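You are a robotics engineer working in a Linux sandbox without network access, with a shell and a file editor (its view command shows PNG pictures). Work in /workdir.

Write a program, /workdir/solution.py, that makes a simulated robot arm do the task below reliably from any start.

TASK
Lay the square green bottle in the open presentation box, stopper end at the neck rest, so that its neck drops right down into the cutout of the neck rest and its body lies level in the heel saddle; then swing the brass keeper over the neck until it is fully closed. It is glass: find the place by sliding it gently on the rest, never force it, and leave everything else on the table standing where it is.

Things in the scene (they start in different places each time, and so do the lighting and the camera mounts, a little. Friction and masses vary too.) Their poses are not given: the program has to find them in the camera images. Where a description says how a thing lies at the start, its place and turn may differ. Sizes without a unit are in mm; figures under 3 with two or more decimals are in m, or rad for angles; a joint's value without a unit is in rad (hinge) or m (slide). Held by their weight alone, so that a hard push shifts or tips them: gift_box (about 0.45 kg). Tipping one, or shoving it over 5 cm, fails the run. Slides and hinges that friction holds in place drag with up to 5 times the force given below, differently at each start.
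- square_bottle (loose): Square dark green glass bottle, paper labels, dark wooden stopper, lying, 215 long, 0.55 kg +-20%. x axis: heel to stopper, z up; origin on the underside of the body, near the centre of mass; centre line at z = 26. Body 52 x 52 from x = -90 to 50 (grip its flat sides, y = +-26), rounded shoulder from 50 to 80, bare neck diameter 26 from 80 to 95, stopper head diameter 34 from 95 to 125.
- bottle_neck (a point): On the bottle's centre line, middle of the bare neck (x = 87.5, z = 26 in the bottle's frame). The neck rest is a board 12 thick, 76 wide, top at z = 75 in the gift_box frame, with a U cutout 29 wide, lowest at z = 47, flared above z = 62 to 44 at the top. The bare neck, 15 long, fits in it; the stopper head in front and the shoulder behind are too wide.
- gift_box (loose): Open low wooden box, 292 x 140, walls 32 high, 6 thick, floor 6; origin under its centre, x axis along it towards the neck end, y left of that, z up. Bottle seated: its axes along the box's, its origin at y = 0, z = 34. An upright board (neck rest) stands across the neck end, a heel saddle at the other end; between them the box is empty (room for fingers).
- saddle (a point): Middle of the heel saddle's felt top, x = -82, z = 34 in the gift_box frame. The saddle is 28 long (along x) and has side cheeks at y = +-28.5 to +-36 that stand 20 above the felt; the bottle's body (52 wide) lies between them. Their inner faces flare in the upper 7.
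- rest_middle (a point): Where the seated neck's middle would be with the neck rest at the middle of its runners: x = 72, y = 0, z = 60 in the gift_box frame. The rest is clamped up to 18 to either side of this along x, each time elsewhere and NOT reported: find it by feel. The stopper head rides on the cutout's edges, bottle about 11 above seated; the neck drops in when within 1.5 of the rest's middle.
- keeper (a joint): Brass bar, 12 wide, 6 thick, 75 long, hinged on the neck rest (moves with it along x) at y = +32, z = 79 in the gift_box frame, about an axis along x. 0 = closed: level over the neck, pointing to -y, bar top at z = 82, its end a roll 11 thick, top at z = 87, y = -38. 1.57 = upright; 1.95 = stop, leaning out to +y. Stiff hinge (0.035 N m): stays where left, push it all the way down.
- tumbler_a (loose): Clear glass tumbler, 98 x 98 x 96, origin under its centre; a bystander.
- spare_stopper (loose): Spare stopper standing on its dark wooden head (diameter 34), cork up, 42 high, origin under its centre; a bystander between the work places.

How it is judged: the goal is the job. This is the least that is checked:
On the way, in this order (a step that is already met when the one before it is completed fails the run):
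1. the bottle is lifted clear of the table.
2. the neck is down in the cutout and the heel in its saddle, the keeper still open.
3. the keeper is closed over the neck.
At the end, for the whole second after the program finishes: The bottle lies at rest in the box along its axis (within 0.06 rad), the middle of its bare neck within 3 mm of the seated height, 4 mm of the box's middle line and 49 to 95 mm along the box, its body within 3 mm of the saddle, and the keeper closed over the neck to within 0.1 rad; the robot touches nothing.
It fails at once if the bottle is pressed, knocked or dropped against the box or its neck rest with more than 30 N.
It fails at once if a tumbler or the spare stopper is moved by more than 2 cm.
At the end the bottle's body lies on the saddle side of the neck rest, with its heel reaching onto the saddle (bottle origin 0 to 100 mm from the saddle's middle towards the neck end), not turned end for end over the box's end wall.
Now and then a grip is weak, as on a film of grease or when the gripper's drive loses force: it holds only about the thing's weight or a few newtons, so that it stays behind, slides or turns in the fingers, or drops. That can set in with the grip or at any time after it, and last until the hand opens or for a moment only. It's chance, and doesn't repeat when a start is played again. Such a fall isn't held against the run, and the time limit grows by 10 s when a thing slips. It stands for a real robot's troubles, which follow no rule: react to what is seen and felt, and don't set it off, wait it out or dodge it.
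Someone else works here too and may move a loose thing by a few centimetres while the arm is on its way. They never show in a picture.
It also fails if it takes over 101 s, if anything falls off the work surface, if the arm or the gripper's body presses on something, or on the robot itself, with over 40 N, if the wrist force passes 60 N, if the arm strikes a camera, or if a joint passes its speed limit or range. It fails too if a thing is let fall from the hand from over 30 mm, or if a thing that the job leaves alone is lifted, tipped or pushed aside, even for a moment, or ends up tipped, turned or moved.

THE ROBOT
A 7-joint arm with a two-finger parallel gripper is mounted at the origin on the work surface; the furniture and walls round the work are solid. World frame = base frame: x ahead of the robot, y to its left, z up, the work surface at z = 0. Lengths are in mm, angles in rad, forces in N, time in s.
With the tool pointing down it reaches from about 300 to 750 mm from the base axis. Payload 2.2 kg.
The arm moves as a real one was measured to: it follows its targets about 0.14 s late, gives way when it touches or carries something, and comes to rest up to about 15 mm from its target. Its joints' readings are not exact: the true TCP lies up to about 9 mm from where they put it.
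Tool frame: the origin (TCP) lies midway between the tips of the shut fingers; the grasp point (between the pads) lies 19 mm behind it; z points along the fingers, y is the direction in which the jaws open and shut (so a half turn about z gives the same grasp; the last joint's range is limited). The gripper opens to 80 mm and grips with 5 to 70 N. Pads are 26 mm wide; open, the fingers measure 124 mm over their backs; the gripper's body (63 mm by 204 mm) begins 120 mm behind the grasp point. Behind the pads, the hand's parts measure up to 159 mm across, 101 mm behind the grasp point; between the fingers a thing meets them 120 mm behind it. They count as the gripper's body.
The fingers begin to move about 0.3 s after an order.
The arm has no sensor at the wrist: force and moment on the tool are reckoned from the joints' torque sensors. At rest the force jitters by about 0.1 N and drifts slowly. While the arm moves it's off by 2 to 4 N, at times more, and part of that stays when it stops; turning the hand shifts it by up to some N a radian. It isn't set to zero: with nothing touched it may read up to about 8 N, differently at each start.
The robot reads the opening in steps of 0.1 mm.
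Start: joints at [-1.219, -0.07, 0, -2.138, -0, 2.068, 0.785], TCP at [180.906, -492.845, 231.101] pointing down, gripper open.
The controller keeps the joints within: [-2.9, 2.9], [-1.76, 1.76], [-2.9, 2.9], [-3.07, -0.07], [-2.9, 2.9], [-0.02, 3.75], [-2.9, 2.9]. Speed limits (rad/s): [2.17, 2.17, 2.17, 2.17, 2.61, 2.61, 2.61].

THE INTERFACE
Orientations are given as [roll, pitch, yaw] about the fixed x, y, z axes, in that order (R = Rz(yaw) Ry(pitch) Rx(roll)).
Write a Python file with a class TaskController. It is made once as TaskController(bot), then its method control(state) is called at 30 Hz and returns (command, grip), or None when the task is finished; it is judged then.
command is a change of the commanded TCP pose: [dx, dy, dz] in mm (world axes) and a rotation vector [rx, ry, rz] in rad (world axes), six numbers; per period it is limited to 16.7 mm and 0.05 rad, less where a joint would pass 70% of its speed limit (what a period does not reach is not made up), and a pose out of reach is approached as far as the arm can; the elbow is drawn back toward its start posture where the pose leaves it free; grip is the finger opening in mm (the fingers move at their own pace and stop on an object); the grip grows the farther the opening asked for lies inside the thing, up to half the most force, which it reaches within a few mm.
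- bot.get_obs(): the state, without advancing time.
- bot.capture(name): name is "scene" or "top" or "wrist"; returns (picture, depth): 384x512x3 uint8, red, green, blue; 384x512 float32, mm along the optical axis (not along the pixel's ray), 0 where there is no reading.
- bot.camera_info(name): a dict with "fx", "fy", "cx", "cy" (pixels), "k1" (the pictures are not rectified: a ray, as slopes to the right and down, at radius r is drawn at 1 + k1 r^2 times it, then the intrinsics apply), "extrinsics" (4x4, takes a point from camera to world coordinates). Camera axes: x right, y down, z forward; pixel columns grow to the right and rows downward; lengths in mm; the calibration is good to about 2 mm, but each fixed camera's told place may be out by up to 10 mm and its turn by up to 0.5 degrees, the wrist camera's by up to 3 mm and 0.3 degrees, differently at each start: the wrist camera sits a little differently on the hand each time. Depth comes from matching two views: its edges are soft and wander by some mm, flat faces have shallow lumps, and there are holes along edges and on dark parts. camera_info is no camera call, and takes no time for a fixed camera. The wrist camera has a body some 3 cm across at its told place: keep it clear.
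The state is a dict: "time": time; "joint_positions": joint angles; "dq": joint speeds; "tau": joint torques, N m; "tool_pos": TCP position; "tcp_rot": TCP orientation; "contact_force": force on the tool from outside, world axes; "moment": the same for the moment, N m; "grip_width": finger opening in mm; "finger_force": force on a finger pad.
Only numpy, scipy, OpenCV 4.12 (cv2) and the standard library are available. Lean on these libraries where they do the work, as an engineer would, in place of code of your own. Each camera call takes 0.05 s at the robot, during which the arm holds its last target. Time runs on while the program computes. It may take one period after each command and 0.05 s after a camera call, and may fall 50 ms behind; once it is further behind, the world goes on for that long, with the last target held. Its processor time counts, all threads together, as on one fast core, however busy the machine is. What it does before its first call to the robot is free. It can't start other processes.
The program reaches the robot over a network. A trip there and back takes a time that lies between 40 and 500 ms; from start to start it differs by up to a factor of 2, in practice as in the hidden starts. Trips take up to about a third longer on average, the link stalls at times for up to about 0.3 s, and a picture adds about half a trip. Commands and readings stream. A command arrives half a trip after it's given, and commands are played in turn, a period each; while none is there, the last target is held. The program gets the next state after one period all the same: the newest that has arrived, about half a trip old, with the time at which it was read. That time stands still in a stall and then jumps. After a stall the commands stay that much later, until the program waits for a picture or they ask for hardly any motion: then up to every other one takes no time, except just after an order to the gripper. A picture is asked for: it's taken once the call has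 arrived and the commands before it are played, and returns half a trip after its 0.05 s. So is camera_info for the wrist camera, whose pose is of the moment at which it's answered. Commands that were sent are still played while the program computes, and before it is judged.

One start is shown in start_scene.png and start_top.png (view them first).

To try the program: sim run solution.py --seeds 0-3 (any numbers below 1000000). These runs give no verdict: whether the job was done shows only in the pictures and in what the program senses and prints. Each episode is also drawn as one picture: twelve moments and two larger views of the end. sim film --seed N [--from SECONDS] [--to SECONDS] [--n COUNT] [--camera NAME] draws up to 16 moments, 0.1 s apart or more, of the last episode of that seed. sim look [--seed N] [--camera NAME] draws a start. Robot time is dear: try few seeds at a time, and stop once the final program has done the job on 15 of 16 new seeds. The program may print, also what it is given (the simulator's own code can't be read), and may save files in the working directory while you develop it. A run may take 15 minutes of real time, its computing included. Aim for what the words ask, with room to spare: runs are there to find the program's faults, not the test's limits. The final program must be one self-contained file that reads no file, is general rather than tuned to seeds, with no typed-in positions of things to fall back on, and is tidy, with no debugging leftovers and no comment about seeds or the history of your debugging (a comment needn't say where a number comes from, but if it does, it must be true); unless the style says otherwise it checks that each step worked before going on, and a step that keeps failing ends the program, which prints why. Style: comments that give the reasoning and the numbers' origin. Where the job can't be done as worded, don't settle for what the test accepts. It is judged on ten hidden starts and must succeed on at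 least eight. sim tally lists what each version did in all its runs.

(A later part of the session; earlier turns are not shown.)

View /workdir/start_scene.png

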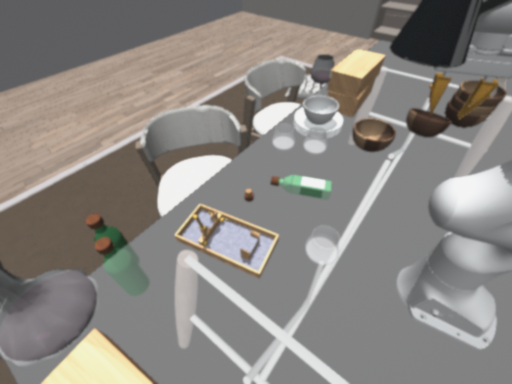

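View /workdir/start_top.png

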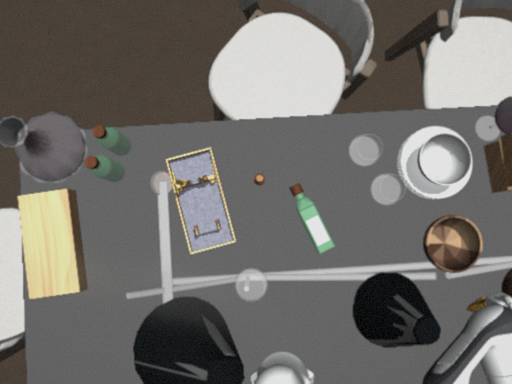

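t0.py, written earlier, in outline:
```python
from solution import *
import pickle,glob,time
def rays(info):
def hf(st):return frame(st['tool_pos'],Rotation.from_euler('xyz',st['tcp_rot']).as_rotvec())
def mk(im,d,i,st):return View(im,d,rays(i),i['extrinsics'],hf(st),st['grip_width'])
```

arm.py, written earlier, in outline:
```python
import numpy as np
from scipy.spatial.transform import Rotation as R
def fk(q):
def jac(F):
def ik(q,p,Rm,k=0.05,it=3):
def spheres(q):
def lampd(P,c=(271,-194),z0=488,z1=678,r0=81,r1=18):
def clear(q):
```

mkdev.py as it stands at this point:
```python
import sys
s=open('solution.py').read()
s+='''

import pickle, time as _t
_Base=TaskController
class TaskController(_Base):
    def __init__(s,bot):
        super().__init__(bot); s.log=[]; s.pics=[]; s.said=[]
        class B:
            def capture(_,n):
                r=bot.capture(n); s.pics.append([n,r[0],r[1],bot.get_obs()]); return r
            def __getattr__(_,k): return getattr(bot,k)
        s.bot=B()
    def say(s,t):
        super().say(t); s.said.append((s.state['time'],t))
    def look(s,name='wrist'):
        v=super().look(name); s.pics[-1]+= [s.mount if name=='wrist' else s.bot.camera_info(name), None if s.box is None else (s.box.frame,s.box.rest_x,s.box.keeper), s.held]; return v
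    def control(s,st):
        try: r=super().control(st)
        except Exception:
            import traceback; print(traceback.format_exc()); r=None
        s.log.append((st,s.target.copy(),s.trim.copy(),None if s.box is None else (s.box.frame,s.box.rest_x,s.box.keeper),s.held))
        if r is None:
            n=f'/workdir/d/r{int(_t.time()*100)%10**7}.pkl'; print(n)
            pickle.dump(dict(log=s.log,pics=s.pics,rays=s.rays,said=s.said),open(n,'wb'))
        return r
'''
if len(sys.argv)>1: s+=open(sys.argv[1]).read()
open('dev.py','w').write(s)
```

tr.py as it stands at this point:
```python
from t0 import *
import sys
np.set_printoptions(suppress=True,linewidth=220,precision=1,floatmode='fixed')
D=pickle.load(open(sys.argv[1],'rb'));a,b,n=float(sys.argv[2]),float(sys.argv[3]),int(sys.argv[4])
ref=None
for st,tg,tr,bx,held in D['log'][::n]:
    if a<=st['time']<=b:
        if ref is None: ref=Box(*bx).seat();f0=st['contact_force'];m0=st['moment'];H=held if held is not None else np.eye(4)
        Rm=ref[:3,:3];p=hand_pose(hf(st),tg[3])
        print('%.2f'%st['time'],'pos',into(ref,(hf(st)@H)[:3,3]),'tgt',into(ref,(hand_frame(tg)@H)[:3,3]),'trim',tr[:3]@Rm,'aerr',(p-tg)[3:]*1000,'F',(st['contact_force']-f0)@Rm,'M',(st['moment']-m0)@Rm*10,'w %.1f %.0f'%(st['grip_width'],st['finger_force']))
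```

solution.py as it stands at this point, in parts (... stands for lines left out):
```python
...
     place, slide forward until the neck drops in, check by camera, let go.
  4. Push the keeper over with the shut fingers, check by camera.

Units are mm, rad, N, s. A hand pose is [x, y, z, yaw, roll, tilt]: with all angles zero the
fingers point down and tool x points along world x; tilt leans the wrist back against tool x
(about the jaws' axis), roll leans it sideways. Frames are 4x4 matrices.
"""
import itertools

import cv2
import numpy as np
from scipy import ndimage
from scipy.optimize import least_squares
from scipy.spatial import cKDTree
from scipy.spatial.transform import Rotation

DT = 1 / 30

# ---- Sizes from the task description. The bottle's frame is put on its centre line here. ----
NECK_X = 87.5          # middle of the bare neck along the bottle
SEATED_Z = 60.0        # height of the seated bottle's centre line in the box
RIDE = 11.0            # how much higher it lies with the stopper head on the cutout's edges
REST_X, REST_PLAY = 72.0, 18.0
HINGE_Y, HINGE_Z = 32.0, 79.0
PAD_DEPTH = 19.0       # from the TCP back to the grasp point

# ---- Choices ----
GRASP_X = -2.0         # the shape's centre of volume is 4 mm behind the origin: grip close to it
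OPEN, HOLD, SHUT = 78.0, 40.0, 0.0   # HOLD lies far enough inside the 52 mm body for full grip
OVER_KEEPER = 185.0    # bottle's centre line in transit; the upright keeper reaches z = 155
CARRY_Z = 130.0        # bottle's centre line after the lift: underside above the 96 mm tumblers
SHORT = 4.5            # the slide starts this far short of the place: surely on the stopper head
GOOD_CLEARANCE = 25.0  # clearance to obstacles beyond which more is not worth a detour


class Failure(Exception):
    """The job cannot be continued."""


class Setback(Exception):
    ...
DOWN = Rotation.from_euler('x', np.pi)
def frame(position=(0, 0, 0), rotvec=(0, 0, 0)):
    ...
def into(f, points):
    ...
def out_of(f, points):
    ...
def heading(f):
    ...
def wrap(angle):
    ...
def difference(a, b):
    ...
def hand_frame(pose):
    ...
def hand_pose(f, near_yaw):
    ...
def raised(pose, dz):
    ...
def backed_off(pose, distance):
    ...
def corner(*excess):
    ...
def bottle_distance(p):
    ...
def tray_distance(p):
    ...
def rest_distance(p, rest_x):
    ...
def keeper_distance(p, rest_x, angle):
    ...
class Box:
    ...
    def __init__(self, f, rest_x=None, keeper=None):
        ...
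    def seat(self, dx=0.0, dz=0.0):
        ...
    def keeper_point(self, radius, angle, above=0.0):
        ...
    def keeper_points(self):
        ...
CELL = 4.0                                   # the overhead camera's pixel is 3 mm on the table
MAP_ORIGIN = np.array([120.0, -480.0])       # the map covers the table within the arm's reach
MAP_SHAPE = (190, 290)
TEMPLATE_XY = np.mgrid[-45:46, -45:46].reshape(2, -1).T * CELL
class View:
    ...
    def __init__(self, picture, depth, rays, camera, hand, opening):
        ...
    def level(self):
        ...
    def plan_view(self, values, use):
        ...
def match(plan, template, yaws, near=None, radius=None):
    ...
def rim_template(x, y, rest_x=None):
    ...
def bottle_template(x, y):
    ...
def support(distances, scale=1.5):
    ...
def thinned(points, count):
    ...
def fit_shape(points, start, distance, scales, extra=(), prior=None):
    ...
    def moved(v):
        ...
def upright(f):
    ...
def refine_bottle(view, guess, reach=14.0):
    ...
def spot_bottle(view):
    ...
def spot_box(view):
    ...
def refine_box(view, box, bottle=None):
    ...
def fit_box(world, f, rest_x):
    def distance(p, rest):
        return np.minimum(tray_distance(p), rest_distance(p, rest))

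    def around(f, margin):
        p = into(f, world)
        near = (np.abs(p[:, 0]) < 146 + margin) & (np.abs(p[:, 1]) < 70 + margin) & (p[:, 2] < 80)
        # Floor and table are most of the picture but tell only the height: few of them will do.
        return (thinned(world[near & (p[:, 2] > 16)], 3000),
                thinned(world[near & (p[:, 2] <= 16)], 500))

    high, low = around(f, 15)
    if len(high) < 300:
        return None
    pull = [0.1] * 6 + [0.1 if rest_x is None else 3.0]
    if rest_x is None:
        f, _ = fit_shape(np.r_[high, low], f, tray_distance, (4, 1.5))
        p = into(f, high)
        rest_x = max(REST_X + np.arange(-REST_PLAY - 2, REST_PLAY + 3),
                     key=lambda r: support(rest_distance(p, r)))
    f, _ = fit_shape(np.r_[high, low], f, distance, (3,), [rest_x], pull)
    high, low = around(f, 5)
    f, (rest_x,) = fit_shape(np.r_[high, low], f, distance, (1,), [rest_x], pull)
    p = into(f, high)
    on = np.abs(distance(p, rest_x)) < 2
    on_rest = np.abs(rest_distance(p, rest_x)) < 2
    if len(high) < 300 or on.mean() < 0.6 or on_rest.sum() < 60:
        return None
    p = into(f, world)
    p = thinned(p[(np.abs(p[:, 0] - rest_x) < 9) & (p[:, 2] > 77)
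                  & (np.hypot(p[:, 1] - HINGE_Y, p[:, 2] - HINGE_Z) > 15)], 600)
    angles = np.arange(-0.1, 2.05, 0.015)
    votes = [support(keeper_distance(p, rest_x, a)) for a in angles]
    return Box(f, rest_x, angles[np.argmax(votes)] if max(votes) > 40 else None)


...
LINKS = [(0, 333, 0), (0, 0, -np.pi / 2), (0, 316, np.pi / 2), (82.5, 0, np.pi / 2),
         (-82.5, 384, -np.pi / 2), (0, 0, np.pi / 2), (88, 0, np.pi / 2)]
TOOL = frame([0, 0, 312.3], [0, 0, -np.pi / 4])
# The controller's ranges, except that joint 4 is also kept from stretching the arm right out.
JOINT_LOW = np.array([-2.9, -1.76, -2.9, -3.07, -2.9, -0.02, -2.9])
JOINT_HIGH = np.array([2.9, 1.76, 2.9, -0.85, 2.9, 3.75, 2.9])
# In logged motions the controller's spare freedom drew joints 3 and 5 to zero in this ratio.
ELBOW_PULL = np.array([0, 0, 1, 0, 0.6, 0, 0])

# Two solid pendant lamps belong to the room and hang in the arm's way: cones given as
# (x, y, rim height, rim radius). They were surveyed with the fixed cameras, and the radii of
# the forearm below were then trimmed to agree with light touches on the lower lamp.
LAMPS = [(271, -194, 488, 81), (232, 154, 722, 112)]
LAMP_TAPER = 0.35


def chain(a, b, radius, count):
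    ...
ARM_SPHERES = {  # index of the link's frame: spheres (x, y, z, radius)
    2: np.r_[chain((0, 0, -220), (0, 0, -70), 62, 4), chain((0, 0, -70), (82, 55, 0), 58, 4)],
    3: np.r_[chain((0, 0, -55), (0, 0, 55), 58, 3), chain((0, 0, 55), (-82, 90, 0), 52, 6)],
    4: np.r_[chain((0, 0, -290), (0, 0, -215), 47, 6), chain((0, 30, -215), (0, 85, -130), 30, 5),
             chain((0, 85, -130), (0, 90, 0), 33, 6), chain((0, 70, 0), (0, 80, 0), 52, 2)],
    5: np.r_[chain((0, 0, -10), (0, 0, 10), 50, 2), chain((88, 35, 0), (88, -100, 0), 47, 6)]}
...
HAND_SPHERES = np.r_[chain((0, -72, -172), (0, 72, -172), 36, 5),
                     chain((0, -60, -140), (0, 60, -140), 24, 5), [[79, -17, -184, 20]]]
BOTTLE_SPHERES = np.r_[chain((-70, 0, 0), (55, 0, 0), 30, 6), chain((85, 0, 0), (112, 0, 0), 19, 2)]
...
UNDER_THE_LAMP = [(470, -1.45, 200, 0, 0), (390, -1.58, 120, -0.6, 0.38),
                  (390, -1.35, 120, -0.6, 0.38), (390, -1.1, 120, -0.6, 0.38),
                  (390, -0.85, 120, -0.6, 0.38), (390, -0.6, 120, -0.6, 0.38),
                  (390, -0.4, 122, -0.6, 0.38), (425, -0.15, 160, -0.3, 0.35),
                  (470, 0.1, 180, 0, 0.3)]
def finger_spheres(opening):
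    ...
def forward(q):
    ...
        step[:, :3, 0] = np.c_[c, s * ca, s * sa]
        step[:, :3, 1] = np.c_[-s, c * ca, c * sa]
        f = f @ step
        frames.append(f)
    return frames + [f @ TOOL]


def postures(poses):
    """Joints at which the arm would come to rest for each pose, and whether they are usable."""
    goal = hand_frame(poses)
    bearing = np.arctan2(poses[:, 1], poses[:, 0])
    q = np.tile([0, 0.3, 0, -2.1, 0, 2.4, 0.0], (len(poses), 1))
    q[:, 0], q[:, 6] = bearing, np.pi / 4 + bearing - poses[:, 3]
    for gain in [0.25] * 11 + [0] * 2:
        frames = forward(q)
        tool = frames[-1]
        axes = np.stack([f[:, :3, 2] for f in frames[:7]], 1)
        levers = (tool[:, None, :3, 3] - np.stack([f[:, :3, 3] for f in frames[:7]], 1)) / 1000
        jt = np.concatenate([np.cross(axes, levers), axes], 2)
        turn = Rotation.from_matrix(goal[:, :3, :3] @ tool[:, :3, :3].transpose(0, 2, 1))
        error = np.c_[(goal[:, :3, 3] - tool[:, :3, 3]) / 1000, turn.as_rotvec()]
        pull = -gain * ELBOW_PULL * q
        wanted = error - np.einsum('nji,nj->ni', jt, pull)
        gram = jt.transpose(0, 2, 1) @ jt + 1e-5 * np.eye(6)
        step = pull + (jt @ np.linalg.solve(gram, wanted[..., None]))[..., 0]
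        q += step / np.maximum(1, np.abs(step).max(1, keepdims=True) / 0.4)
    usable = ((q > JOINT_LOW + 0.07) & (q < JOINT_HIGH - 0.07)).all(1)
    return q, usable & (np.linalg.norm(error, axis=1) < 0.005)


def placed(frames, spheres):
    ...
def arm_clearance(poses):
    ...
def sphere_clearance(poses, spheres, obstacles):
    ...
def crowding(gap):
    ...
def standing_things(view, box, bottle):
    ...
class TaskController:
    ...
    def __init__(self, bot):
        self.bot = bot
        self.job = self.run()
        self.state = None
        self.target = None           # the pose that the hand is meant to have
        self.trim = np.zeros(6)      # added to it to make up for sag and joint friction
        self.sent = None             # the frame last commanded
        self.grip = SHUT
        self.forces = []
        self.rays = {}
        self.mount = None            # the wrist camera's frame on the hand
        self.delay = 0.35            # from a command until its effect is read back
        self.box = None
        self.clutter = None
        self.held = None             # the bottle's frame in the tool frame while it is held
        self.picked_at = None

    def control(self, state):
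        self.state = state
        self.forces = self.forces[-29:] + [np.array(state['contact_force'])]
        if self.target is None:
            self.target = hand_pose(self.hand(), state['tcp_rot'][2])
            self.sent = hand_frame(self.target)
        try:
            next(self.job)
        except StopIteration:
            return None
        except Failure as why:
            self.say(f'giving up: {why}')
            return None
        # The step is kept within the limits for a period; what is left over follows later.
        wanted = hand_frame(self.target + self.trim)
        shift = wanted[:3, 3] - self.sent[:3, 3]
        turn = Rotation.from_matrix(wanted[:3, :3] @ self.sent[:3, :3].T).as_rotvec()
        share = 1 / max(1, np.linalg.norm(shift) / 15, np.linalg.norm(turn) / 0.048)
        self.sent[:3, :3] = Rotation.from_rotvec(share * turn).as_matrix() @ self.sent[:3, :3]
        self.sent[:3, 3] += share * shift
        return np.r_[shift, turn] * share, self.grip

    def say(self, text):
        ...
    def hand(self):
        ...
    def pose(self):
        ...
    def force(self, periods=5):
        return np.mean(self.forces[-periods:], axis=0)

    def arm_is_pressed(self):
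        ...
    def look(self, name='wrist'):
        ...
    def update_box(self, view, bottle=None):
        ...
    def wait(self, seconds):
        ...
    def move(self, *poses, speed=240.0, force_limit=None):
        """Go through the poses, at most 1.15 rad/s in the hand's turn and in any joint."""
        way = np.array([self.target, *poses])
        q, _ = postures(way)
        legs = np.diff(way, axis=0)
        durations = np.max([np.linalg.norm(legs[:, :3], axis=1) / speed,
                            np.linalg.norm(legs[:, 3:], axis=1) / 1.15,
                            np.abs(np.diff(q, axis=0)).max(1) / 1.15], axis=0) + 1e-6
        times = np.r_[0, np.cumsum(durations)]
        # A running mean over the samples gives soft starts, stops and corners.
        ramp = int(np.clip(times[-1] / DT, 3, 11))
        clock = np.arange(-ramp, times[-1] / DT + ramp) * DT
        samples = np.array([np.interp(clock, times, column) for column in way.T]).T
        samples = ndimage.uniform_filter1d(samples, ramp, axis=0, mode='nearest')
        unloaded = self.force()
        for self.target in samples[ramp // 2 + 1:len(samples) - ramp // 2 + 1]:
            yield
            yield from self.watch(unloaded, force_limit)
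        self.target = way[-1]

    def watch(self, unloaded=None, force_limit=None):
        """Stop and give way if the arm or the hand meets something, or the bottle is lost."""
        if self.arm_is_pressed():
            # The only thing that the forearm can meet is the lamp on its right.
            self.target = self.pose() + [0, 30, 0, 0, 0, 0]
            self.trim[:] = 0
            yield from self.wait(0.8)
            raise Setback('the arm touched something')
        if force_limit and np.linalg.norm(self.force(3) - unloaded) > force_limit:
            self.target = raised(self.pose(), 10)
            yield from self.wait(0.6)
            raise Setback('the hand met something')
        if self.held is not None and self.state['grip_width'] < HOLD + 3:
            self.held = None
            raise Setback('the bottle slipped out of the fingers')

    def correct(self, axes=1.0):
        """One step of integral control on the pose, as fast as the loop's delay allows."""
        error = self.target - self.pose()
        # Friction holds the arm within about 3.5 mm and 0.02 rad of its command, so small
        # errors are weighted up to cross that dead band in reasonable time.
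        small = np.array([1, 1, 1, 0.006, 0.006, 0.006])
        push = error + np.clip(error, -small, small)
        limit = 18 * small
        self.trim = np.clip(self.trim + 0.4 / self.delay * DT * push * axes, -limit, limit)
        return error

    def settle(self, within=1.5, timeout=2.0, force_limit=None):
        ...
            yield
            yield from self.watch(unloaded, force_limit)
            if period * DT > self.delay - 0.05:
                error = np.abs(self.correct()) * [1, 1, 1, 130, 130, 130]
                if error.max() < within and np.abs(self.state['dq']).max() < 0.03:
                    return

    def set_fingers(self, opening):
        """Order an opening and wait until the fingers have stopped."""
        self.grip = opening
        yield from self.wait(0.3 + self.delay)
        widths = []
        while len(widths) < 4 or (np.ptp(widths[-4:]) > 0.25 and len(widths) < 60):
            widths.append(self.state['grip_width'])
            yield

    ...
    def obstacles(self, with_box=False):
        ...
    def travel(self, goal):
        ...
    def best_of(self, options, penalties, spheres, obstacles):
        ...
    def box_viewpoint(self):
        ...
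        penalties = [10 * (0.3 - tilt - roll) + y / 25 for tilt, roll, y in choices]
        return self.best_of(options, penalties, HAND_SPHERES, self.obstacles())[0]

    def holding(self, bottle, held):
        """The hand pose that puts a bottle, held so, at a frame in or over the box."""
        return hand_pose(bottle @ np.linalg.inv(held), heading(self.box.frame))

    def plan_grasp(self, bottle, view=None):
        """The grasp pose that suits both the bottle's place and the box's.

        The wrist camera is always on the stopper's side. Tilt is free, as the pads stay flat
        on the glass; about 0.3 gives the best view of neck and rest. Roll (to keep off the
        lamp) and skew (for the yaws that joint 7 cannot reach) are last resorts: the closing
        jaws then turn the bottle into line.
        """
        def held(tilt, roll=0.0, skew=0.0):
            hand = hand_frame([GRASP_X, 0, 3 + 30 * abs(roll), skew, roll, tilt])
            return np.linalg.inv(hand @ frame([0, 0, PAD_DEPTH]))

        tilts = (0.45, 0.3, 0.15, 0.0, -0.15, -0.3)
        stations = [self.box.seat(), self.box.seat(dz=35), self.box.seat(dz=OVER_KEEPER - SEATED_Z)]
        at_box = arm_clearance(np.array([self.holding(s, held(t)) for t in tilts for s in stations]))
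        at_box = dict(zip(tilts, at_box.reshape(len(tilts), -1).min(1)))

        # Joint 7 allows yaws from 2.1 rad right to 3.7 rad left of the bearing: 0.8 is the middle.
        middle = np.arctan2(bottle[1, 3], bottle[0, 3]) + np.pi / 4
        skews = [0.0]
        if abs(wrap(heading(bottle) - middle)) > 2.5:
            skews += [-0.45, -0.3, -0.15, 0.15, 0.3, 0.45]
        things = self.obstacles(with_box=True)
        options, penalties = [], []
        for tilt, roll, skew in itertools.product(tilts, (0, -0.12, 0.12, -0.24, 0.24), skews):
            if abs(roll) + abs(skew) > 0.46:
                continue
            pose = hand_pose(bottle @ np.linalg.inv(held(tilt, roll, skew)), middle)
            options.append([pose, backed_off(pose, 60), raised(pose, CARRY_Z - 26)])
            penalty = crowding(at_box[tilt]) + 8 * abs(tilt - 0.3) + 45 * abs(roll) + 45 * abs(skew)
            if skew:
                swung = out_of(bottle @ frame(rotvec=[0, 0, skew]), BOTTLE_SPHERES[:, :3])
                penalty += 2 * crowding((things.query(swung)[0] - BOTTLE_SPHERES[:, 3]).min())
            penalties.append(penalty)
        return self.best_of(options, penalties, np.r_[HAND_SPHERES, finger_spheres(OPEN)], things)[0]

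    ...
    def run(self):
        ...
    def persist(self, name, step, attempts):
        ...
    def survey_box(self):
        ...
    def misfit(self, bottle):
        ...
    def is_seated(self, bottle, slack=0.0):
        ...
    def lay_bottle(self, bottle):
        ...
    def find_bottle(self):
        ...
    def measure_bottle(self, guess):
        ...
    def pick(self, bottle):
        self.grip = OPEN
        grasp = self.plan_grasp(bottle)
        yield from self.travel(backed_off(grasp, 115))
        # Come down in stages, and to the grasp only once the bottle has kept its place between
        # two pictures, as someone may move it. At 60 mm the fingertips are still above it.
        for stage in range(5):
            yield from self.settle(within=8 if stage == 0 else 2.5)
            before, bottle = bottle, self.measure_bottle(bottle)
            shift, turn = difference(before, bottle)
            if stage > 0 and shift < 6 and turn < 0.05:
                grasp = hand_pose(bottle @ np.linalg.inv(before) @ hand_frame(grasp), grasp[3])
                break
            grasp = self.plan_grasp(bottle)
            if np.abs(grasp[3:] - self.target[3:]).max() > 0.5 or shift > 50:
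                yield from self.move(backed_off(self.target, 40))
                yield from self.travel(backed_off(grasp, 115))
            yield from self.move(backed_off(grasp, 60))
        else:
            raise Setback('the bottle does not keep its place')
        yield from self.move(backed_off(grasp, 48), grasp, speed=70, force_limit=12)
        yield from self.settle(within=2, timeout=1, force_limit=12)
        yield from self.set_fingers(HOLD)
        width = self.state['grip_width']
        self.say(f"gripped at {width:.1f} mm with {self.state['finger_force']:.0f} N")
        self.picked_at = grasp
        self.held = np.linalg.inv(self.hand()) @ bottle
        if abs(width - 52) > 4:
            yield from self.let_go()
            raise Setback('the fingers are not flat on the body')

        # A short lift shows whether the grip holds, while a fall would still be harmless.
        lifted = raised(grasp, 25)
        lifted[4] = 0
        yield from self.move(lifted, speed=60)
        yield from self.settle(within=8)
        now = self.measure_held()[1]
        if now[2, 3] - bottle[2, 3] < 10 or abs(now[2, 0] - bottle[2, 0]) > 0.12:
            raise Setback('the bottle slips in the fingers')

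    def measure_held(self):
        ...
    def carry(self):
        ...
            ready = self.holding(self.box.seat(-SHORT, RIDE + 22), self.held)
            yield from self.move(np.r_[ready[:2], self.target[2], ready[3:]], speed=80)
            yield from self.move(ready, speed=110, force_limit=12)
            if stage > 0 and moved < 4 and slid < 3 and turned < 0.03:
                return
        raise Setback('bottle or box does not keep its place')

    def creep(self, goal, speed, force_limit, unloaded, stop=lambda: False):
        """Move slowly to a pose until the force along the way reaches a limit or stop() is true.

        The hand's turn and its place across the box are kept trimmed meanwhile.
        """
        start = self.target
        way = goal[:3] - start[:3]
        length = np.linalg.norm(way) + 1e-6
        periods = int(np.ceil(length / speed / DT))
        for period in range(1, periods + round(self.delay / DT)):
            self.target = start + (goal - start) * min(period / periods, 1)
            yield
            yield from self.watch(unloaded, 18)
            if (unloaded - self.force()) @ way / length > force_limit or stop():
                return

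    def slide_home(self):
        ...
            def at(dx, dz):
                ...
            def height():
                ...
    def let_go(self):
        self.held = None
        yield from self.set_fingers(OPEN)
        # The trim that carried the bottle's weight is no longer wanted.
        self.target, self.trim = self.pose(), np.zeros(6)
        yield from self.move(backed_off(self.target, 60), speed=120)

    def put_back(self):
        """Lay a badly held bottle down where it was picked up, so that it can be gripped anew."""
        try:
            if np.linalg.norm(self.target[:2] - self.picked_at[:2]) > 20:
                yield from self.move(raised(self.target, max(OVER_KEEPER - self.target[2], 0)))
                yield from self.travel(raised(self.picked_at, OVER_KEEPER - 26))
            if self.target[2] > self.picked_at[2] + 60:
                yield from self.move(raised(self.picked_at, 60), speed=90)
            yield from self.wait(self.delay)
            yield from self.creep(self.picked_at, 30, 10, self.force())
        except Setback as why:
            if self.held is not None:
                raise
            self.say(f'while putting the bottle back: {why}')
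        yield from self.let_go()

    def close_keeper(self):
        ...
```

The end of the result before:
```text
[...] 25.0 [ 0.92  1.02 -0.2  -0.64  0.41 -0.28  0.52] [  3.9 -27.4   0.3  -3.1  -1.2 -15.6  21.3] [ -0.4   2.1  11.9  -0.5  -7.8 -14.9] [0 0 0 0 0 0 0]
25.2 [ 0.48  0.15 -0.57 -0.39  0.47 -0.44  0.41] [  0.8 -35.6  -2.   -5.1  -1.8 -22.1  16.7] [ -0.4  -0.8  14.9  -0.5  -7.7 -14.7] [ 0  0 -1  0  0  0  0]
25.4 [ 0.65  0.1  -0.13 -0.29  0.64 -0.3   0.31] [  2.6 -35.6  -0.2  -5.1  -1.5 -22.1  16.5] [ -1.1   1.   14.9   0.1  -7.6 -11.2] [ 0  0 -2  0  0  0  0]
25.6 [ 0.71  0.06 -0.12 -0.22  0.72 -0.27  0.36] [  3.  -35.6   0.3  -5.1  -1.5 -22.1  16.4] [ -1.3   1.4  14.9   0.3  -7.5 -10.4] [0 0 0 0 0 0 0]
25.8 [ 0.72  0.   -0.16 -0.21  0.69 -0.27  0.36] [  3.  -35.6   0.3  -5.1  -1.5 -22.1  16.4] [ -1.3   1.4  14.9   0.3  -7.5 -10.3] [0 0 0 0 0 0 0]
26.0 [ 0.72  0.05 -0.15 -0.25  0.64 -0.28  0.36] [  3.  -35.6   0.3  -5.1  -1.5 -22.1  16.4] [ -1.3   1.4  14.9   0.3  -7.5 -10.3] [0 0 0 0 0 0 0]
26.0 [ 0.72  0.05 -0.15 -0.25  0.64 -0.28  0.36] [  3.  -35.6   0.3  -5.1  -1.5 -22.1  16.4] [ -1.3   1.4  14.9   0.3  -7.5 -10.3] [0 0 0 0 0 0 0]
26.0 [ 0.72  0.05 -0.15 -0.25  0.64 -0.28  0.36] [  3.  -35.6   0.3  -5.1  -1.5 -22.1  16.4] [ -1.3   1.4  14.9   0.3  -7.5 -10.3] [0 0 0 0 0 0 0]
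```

```bash
cd /workdir; cat > an15.py <<'E'
from t0 import *
import arm
np.set_printoptions(suppress=True,linewidth=200,precision=2)
S=[]
for f in('r2368417','r2356938'):S+=[(d[0],f) for d in pickle.load(open(f'd/{f}.pkl','rb'))['log'] if f=='r2356938' or d[0]['time']<26]
for f in('p2','p3'):S+=[(d[0],f) for d in pickle.load(open(f'd/{f}.pkl','rb'))[0]]
def res(s):
    J=arm.jac(arm.fk(s['joint_positions']));return s['tau']+J.T@np.r_[s['contact_force'],s['moment']]
def greg(q):
    F=arm.fk(q);Z=np.array([f[:3,2] for f in F[:7]]);cols=[]
    for k in range(1,7):
        for ax in range(3): cols.append(np.cross(Z,F[k][:3,ax])[:,2]*(np.arange(7)<=k))
    return np.array(cols).T
G=np.array([greg(s['joint_positions']) for s,_ in S]);Rs=np.array([res(s) for s,_ in S]);V=np.array([s['dq'] for s,_ in S]);Ac=np.gradient(ndimage.gaussian_filter1d(V,2,axis=0),axis=0)*30
calm=np.abs(Ac).max(1)<.4
A=[];b=[]
for j in range(7):
    m=calm&(abs(V[:,j])>.015);e=np.eye(7)[j]
    A.append(np.c_[G[m,j],np.sign(V[m,j])[:,None]*e]);b.append(Rs[m,j])
A=np.vstack(A);b=np.concatenate(b);x=least_squares(lambda x:A@x-b,np.linalg.lstsq(A,b,rcond=1e-6)[0],jac=lambda x:A,loss='cauchy',f_scale=.2).x;print(x[18:],np.median(abs(A@x-b)))
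Ph=Rs-G@x[:18]
img=np.zeros((800,1600,3),np.uint8);cols={'r2368417':(0,0,255),'r2356938':(0,255,0),'p2':(255,100,0),'p3':(255,255,255)}
for j in range(7):
    ox,oy=200+400*(j%4),200+400*(j//4)
    for k in range(-2,3):cv2.line(img,(ox-190,oy-80*k),(ox+190,oy-80*k),(60,60,60))
    for e,v,(s,f),c in zip(Ph[:,j],V[:,j],S,calm):
        if c and abs(v)<.15 and abs(e)<2.4: cv2.circle(img,(int(ox+v*1250),int(oy-e*80)),1,cols[f])
cv2.imwrite('m.png',img)
E
python3 an15.py
```

View /workdir/m.png

```text
[ 1.49  0.98  0.58  1.59  0.89 -0.24  0.37] 0.17547266276569706
```

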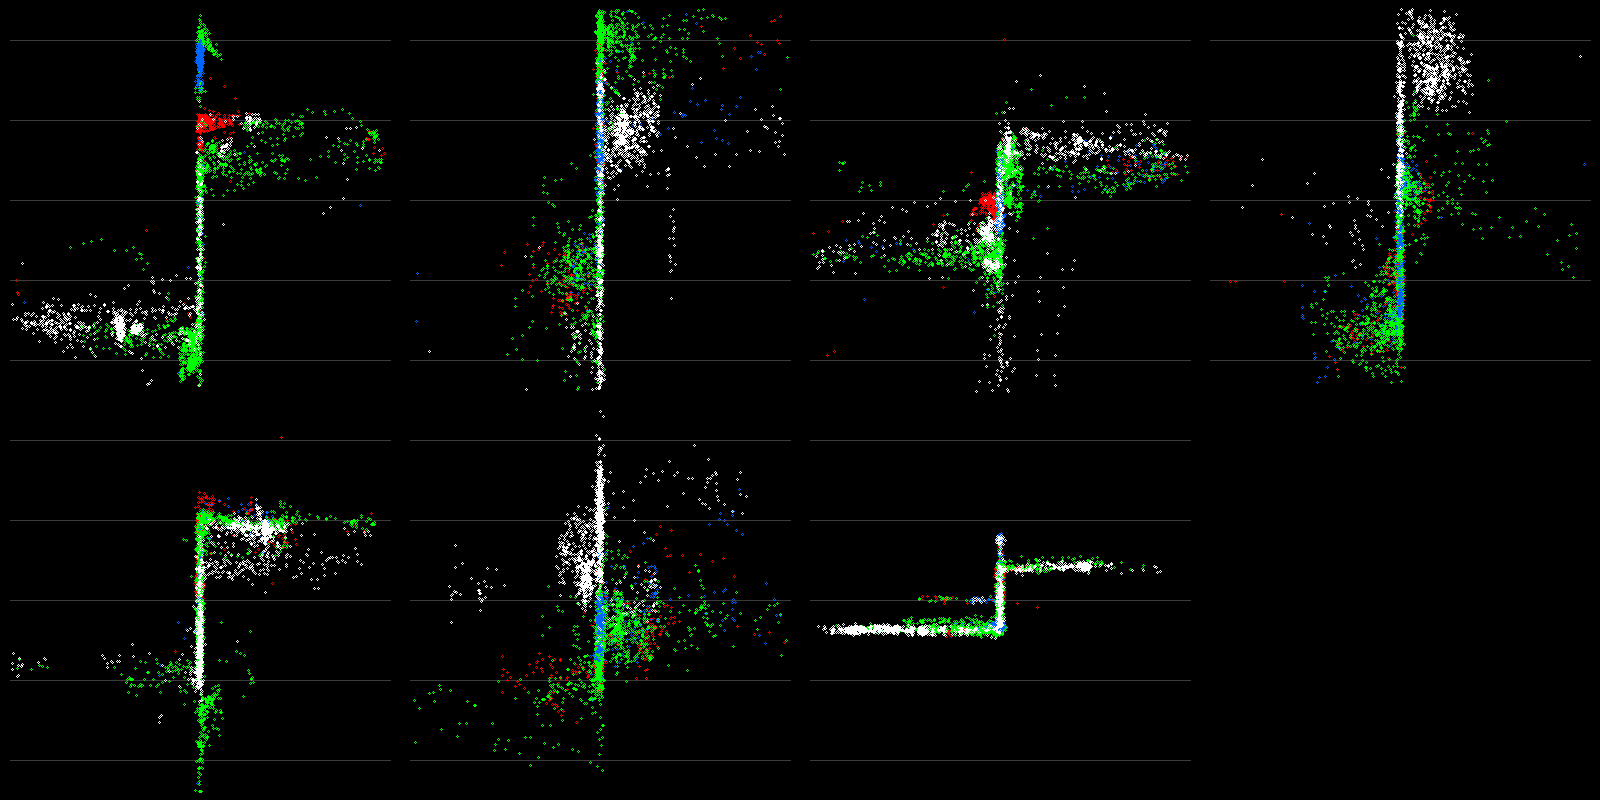

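```bash
cd /workdir; cat > an16.py <<'E'
from t0 import *
import arm
np.set_printoptions(suppress=True,linewidth=200,precision=2)
sets=[]
for f,T in(('r2368417',26),('r2356938',24)):sets.append([(s,hand_frame(tg+tr),h is not None) for s,tg,tr,b,h in pickle.load(open(f'd/{f}.pkl','rb'))['log'] if s['time']<T])
for f,T in(('p2',99),('p3',45)):
    o=[]
    for s,p,Q in pickle.load(open(f'd/{f}.pkl','rb'))[0]:
        M=np.eye(4);M[:3,:3]=Q;M[:3,3]=p
        if s['time']<T:o.append((s,M,False))
    sets.append(o)
img=np.zeros((800,1600,3),np.uint8);cols=[(0,0,255),(0,255,0),(255,100,0),(255,255,255)]
for L,c in zip(sets,cols):
  V=np.array([l[0]['dq'] for l in L])
  for n in range(10,len(L)-5):
    if abs(V[n-5:n+5]).max()>.25:continue
    s=L[n][0];T=L[n-5][1];H=hf(s);q=s['joint_positions'];J=arm.jac(arm.fk(q))
    e=np.r_[(T[:3,3]-H[:3,3])/1000,Rotation.from_matrix(T[:3,:3]@H[:3,:3].T).as_rotvec()]
    K=np.diag([40,30,50,25,35,25,10])+J.T@np.diag([400]*3+[15]*3)@J
    ph=K@np.linalg.pinv(J)@e-(J[2]*5.4 if L[n][2] else 0)
    for j in range(7):
        ox,oy=200+400*(j%4),200+400*(j//4)
        if n==10:
            for k in range(-2,3):cv2.line(img,(ox-190,oy-80*k),(ox+190,oy-80*k),(60,60,60))
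        if abs(V[n,j])<.075 and abs(ph[j])<2.4:cv2.circle(img,(int(ox+V[n,j]*2500),int(oy-ph[j]*80)),1,c)
cv2.imwrite('m.png',img)
E
python3 an16.py
```

View /workdir/m.png

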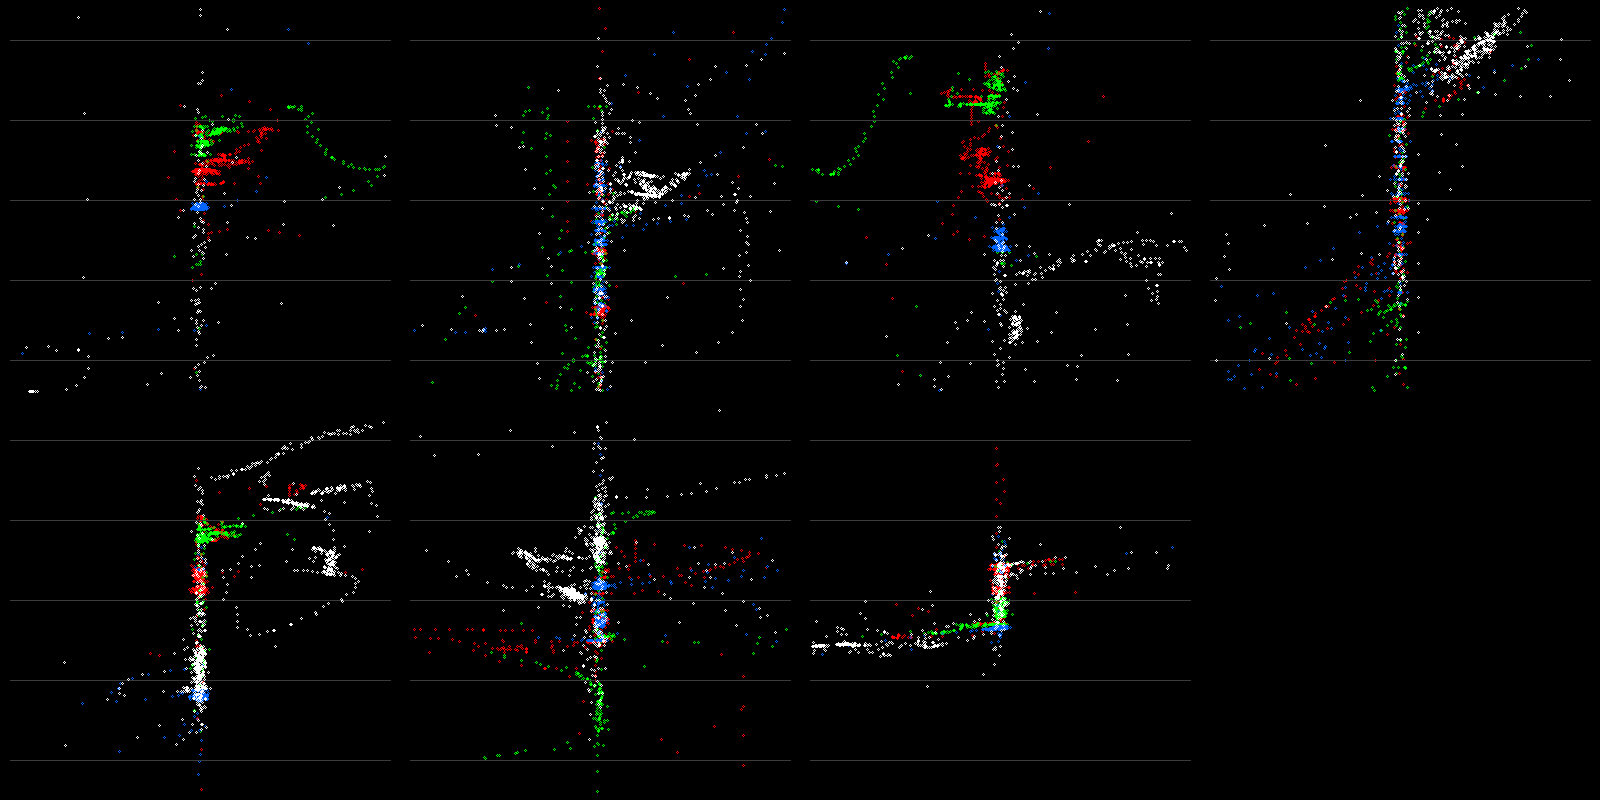

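```bash
cd /workdir; cat > ed.py <<'E'
import re
s=open('solution.py').read()
def rep(a,b,cnt=1):
    global s
    assert s.count(a)>=1,a
    s=s.replace(a,b) if cnt==0 else s.replace(a,b,cnt)
def between(a,b,new):
    global s
    i=s.index(a);j=s.index(b,i);s=s[:i]+new+s[j:]
def save(): open('solution.py','w').write(s)
E
cat > e1.py <<'E'
from ed import *
between("        near = (np.abs(p[:, 0]) < 146 + margin)","    high, low = around(f, 15)",'''        near = (np.abs(p[:, 0]) < 146 + margin) & (np.abs(p[:, 1]) < 70 + margin) & (p[:, 2] < 80)
        # Floor and table tell only height and slope: a few points, from far round, will do.
        return thinned(world[near & (p[:, 2] > 16)], 3000), thinned(world[p[:, 2] <= 16], 1200)

''')
rep('''def postures(poses):''','''def jacobians(frames):
    """Tool velocity (m, rad) per joint velocity, for the frames from forward()."""
    axes = np.stack([f[:, :3, 2] for f in frames[:7]], 1)
    levers = (frames[7][:, None, :3, 3] - np.stack([f[:, :3, 3] for f in frames[:7]], 1)) / 1000
    return np.concatenate([np.cross(axes, levers), axes], 2).transpose(0, 2, 1)


def twist(start, goal):
    """Shift (m) and rotation vector, in world axes, from frames to frames."""
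    turn = Rotation.from_matrix(goal[..., :3, :3] @ np.swapaxes(start[..., :3, :3], -1, -2))
    return np.concatenate([(goal[..., :3, 3] - start[..., :3, 3]) / 1000, turn.as_rotvec()], -1)


def lead(q, error, load):
    """How far the command must lead the wanted pose to overcome joint friction and a load.

    The arm is a soft spring of about 0.5 N/mm. Left alone, friction stops it some 5 mm short
    in every direction, and the bottle's weight lets it sag by 10 mm.
    """
    jacobian = jacobians(forward(np.array([q])))[0]
    to_go = np.linalg.lstsq(jacobian, error, rcond=None)[0]
    torque = FRICTION * np.clip(to_go / FRICTION_BAND, -1, 1) + load * jacobian[2]
    stiffness = np.diag(JOINT_STIFFNESS) + jacobian.T @ np.diag(TOOL_STIFFNESS) @ jacobian
    return jacobian @ np.linalg.solve(stiffness, torque)


def postures(poses):''')
between("        tool = frames[-1]\n","        pull = -gain",'''        jt = jacobians(frames).transpose(0, 2, 1)
        error = twist(frames[-1], goal)
''')
rep('''# Two solid pendant''','''# Usual impedance gains for this arm (SI units); they agree with its logged torque steps.
JOINT_STIFFNESS = np.array([40, 30, 50, 25, 35, 25, 10])
TOOL_STIFFNESS = np.array([400, 400, 400, 15, 15, 15])
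# Nine tenths of the joints' breakaway torques (N m) in those logs: more would make it hunt.
FRICTION = 0.9 * np.array([1.1, 1.0, 0.7, 1.1, 0.85, 0.38, 0.38])
FRICTION_BAND = np.array([1, 1, 1, 1.5, 2, 2, 3]) * 1e-3   # about 0.5 mm at the bottle each

# Two solid pendant''')
rep("PAD_DEPTH = 19.0 ","WEIGHT = 5.4           # the bottle's nominal 0.55 kg\nPAD_DEPTH = 19.0 ")
rep("        self.trim = np.zeros(6)      # added to it to make up for sag and joint friction\n",
"        self.trim = np.zeros(6)      # added to it by integral control\n        self.load = 0.0              # weight that the hand is taken to carry\n")
rep("        self.forces = []\n","        self.forces, self.poses, self.targets = (deque(maxlen=30) for _ in range(3))\n")
rep("import itertools\n","import itertools\nfrom collections import deque\n")
between("        self.forces = self.forces[-29:]","        try:\n            next(self.job)",'''        if self.target is None:
            self.target = hand_pose(self.hand(), state['tcp_rot'][2])
            self.sent = hand_frame(self.target)
        self.forces.append(state['contact_force'])
        self.poses.append(self.pose())
        self.targets.append(self.target)
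''')
between("        # The step is kept within","    def say(",'''        return self.step(), self.grip

    def step(self):
        """This period's command. It keeps within a period's limits; the rest follows later."""
        ahead = lead(self.state['joint_positions'], twist(self.hand(), hand_frame(self.target)),
                     self.load)
        wanted = hand_frame(self.target + self.trim)
        wanted[:3, :3] = Rotation.from_rotvec(ahead[3:]).as_matrix() @ wanted[:3, :3]
        wanted[:3, 3] += 1000 * ahead[:3]
        step = twist(self.sent, wanted) * [1000, 1000, 1000, 1, 1, 1]
        # Changes of the lead are spread over a few periods, to stay within the joints' speed limits.
        planned = twist(hand_frame(self.targets[-1]), hand_frame(self.target))
        extra = step - planned * [1000, 1000, 1000, 1, 1, 1]
        step -= extra * (1 - 1 / max(1, np.linalg.norm(extra[:3]) / 2.5,
                                     np.linalg.norm(extra[3:]) / 0.006))
        step /= max(1, np.linalg.norm(step[:3]) / 16, np.linalg.norm(step[3:]) / 0.049)
        self.sent[:3, :3] = Rotation.from_rotvec(step[3:]).as_matrix() @ self.sent[:3, :3]
        self.sent[:3, 3] += step[:3]
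        return step

''')
rep("np.mean(self.forces[-periods:], axis=0)","np.mean(list(self.forces)[-periods:], axis=0)")
rep('''        way = np.array([self.target, *poses])
        q, _''','''        corners = [self.target, *poses]
        way = np.concatenate([np.linspace(a, b, 8, endpoint=False)
                              for a, b in zip(corners, corners[1:])] + [corners[-1:]])
        q, _''')
rep("            self.trim[:] = 0\n","")
rep("            self.held = None\n            raise Setback('the bottle slipped out","            self.held, self.load = None, 0.0\n            raise Setback('the bottle slipped out")
between("    def correct(","    def set_fingers",'''    def correct(self, height=True):
        """One step of integral control, against the target that the arm has had time to follow."""
        error = self.targets[-round(self.delay / DT)] - self.pose()
        error[2] *= height
        limit = np.array([25, 25, 25, 0.15, 0.15, 0.15])
        self.trim = np.clip(self.trim + 0.55 / self.delay * DT * error, -limit, limit)

    def settle(self, within=1.5, timeout=2.0, force_limit=None):
        """Let the arm come to rest within some mm of the target (turns count at a 130 mm lever)."""
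        lever = np.array([1, 1, 1, 130, 130, 130])
        unloaded = self.force()
        for period in range(round((self.delay + timeout) / DT)):
            yield
            yield from self.watch(unloaded, force_limit)
            if period * DT > self.delay:
                self.correct()
                error = np.abs(self.target - self.pose()) * lever
                drift = np.abs(self.poses[-1] - self.poses[-4]) * lever
                if error.max() < within and drift.max() < within / 4:
                    return

''')
rep("options.append([pose, backed_off(pose, 60), raised(pose, CARRY_Z - 26)])","options.append([pose, backed_off(pose, 60), backed_off(pose, 115),\n                            raised(pose, CARRY_Z - 26)])")
rep("    def plan_grasp(self, bottle, view=None):","    def plan_grasp(self, bottle):")
rep("        lifted = raised(grasp, 25)\n","        self.load = WEIGHT\n        lifted = raised(grasp, 25)\n")
between("    def creep(","    def put_back",'''    def creep(self, goal, speed, force_limit, unloaded, stop=lambda: False, trimmed=True):
        """Move slowly to a pose, until the force against the way reaches a limit or stop().

        The height is not trimmed meanwhile: a target below a contact is a steady light press.
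        """
        start = self.target
        way = goal[:3] - start[:3]
        length = np.linalg.norm(way) + 1e-6
        periods = int(np.ceil(length / speed / DT))
        for period in range(1, periods + round((self.delay + 0.15) / DT)):
            self.target = start + (goal - start) * min(period / periods, 1)
            yield
            yield from self.watch(unloaded, 18)
            if trimmed:
                self.correct(height=False)
            if (unloaded - self.force()) @ way / length > force_limit or stop():
                return

    def slide_home(self):
        """Rest the stopper head on the cutout's edges and slide forward until the neck drops."""
        def at(dx, dz):
            return self.holding(self.box.seat(dx, dz), self.held)

        def place():
            return into(self.box.seat(), out_of(self.hand() @ self.held, [NECK_X, 0, 0])) - [NECK_X, 0, 0]

        for attempt in range(3):
            yield from self.move(at(-SHORT, RIDE + 4), speed=35, force_limit=10)
            yield from self.settle(within=1.2, force_limit=10)
            unloaded = self.force()
            yield from self.creep(at(-SHORT, RIDE - PRESS), 10, 4, unloaded)
            self.say(f'resting at {place().round(1)} mm, {(self.force() - unloaded).round(1)} N')
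            riding = place()[2]
            pressed = self.target[2] - at(-SHORT, 0)[2]
            yield from self.creep(at(3, pressed), 3.5, 5, unloaded,
                                  lambda: place()[2] < riding - 3)
            self.say(f'slid to {place().round(1)} mm, {(self.force() - unloaded).round(1)} N')
            yield from self.creep(at(np.clip(place()[0], -0.5, 1), -PRESS), 12, 6, unloaded,
                                  trimmed=False)
            self.say(f'lowered to {place().round(1)} mm, {(self.force() - unloaded).round(1)} N')
            view, bottle = self.measure_held()
            self.update_box(view, bottle)
            self.say(f'misfit {self.misfit(bottle).round(1).tolist()}')
            if self.is_seated(bottle, slack=2.5):
                return
            yield from self.move(raised(self.pose(), 16), speed=40)
        yield from self.let_go()
        raise Setback('the neck does not drop into the cutout')

    def let_go(self):
        """Hand the weight over to what the bottle lies on, open, and draw back."""
        self.target, self.held, self.load = self.pose(), None, 0.0
        yield from self.set_fingers(OPEN)
        yield from self.move(backed_off(self.target, 60), speed=120)

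''')
rep("GOOD_CLEARANCE =","PRESS = 5.0            # target depth below a contact: about 2.5 N with this soft arm\nGOOD_CLEARANCE =")
save()
E
python3 e1.py; python3 mkdev.py; sim run dev.py --seeds 6 | tee o.txt; python3 tr.py $(grep -o 'd/r.*pkl' o.txt) 21 38 5
```

```text
seed 6: ran (24.9 s, 1.35 s of it while the program computed)
  peaks (forces smoothed over 0.04 s; joint_speed as a share of its limit): {'wrist_N': 2.06, 'joint_speed': 0.46}
  printed:
    [ 18.3 s] gripped at 56.2 mm with 33 N
    [ 20.1 s] laying the bottle in: the fingers are not flat on the body
    [ 23.4 s] giving up: there is no posture in which the arm can get there
    /workdir/d/r2385187.pkl
seed 6 drawn, picture: /workdir/pics/film_9_6.png
1 run
21.14 pos [-104.0  243.8   90.5] tgt [-108.8  238.6   87.1] trim [-0.1  1.1  3.0] aerr [ 1.8  8.6 -0.7] F [0.0 0.0 0.0] M [0.0 0.0 0.0] w 78.0 0
21.91 pos [-107.9  239.2   84.8] tgt [-107.0  237.4   87.1] trim [-1.0  0.2  2.2] aerr [-1.1  0.0  1.8] F [0.1 1.2 0.2] M [ 1.2  1.4 -1.7] w 78.0 0
22.07 pos [-107.7  238.8   84.8] tgt [-92.1 227.0  86.9] trim [-1.0  0.2  2.2] aerr [-2.0  0.1  1.9] F [-1.7  2.7 -0.1] M [ 3.9  4.3 -4.5] w 78.0 0
22.24 pos [-103.9  233.4   86.6] tgt [-70.1 211.7  84.9] trim [-1.0  0.2  2.2] aerr [-3.9  0.2 23.8] F [-2.4  1.1  0.5] M [ 0.3  6.1 -2.1] w 78.0 0
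22.41 pos [-88.4 221.7  89.8] tgt [-67.1 209.4  77.5] trim [-1.0  0.2  2.2] aerr [ -2.0   3.5 118.7] F [-2.8  0.4 -0.5] M [ 0.4  4.5 -2.3] w 78.0 0
22.55 pos [-78.2 208.6  87.5] tgt [-78.6 217.3  68.6] trim [-1.0  0.2  2.2] aerr [ -4.2  -0.6 194.5] F [-2.0  0.1  0.1] M [-0.4  2.6 -3.4] w 78.0 0
22.74 pos [-80.4 205.6  77.5] tgt [-84.0 221.0  64.8] trim [-1.0  0.2  2.2] aerr [ -7.4  -4.1 118.9] F [ 0.3 -0.6  0.6] M [-2.6 -2.2 -0.5] w 78.0 0
22.91 pos [-84.7 212.3  66.4] tgt [-84.0 221.1  64.7] trim [-1.0  0.2  2.2] aerr [-6.0 -7.5 30.7] F [-0.7 -0.3  1.4] M [-4.0 -0.5 -1.1] w 78.0 0
23.07 pos [-83.8 217.8  58.9] tgt [-84.0 221.1  64.7] trim [-1.0  0.2  2.2] aerr [ -0.9 -10.7   3.1] F [-1.0 -0.1  0.9] M [-3.4 -1.8 -2.0] w 78.0 0
23.23 pos [-83.6 221.3  58.6] tgt [-84.0 221.1  64.7] trim [-1.1  0.2  2.9] aerr [ 5.0 -9.6  1.5] F [-1.3 -0.7  2.1] M [-5.1 -0.2  0.1] w 78.0 0
```

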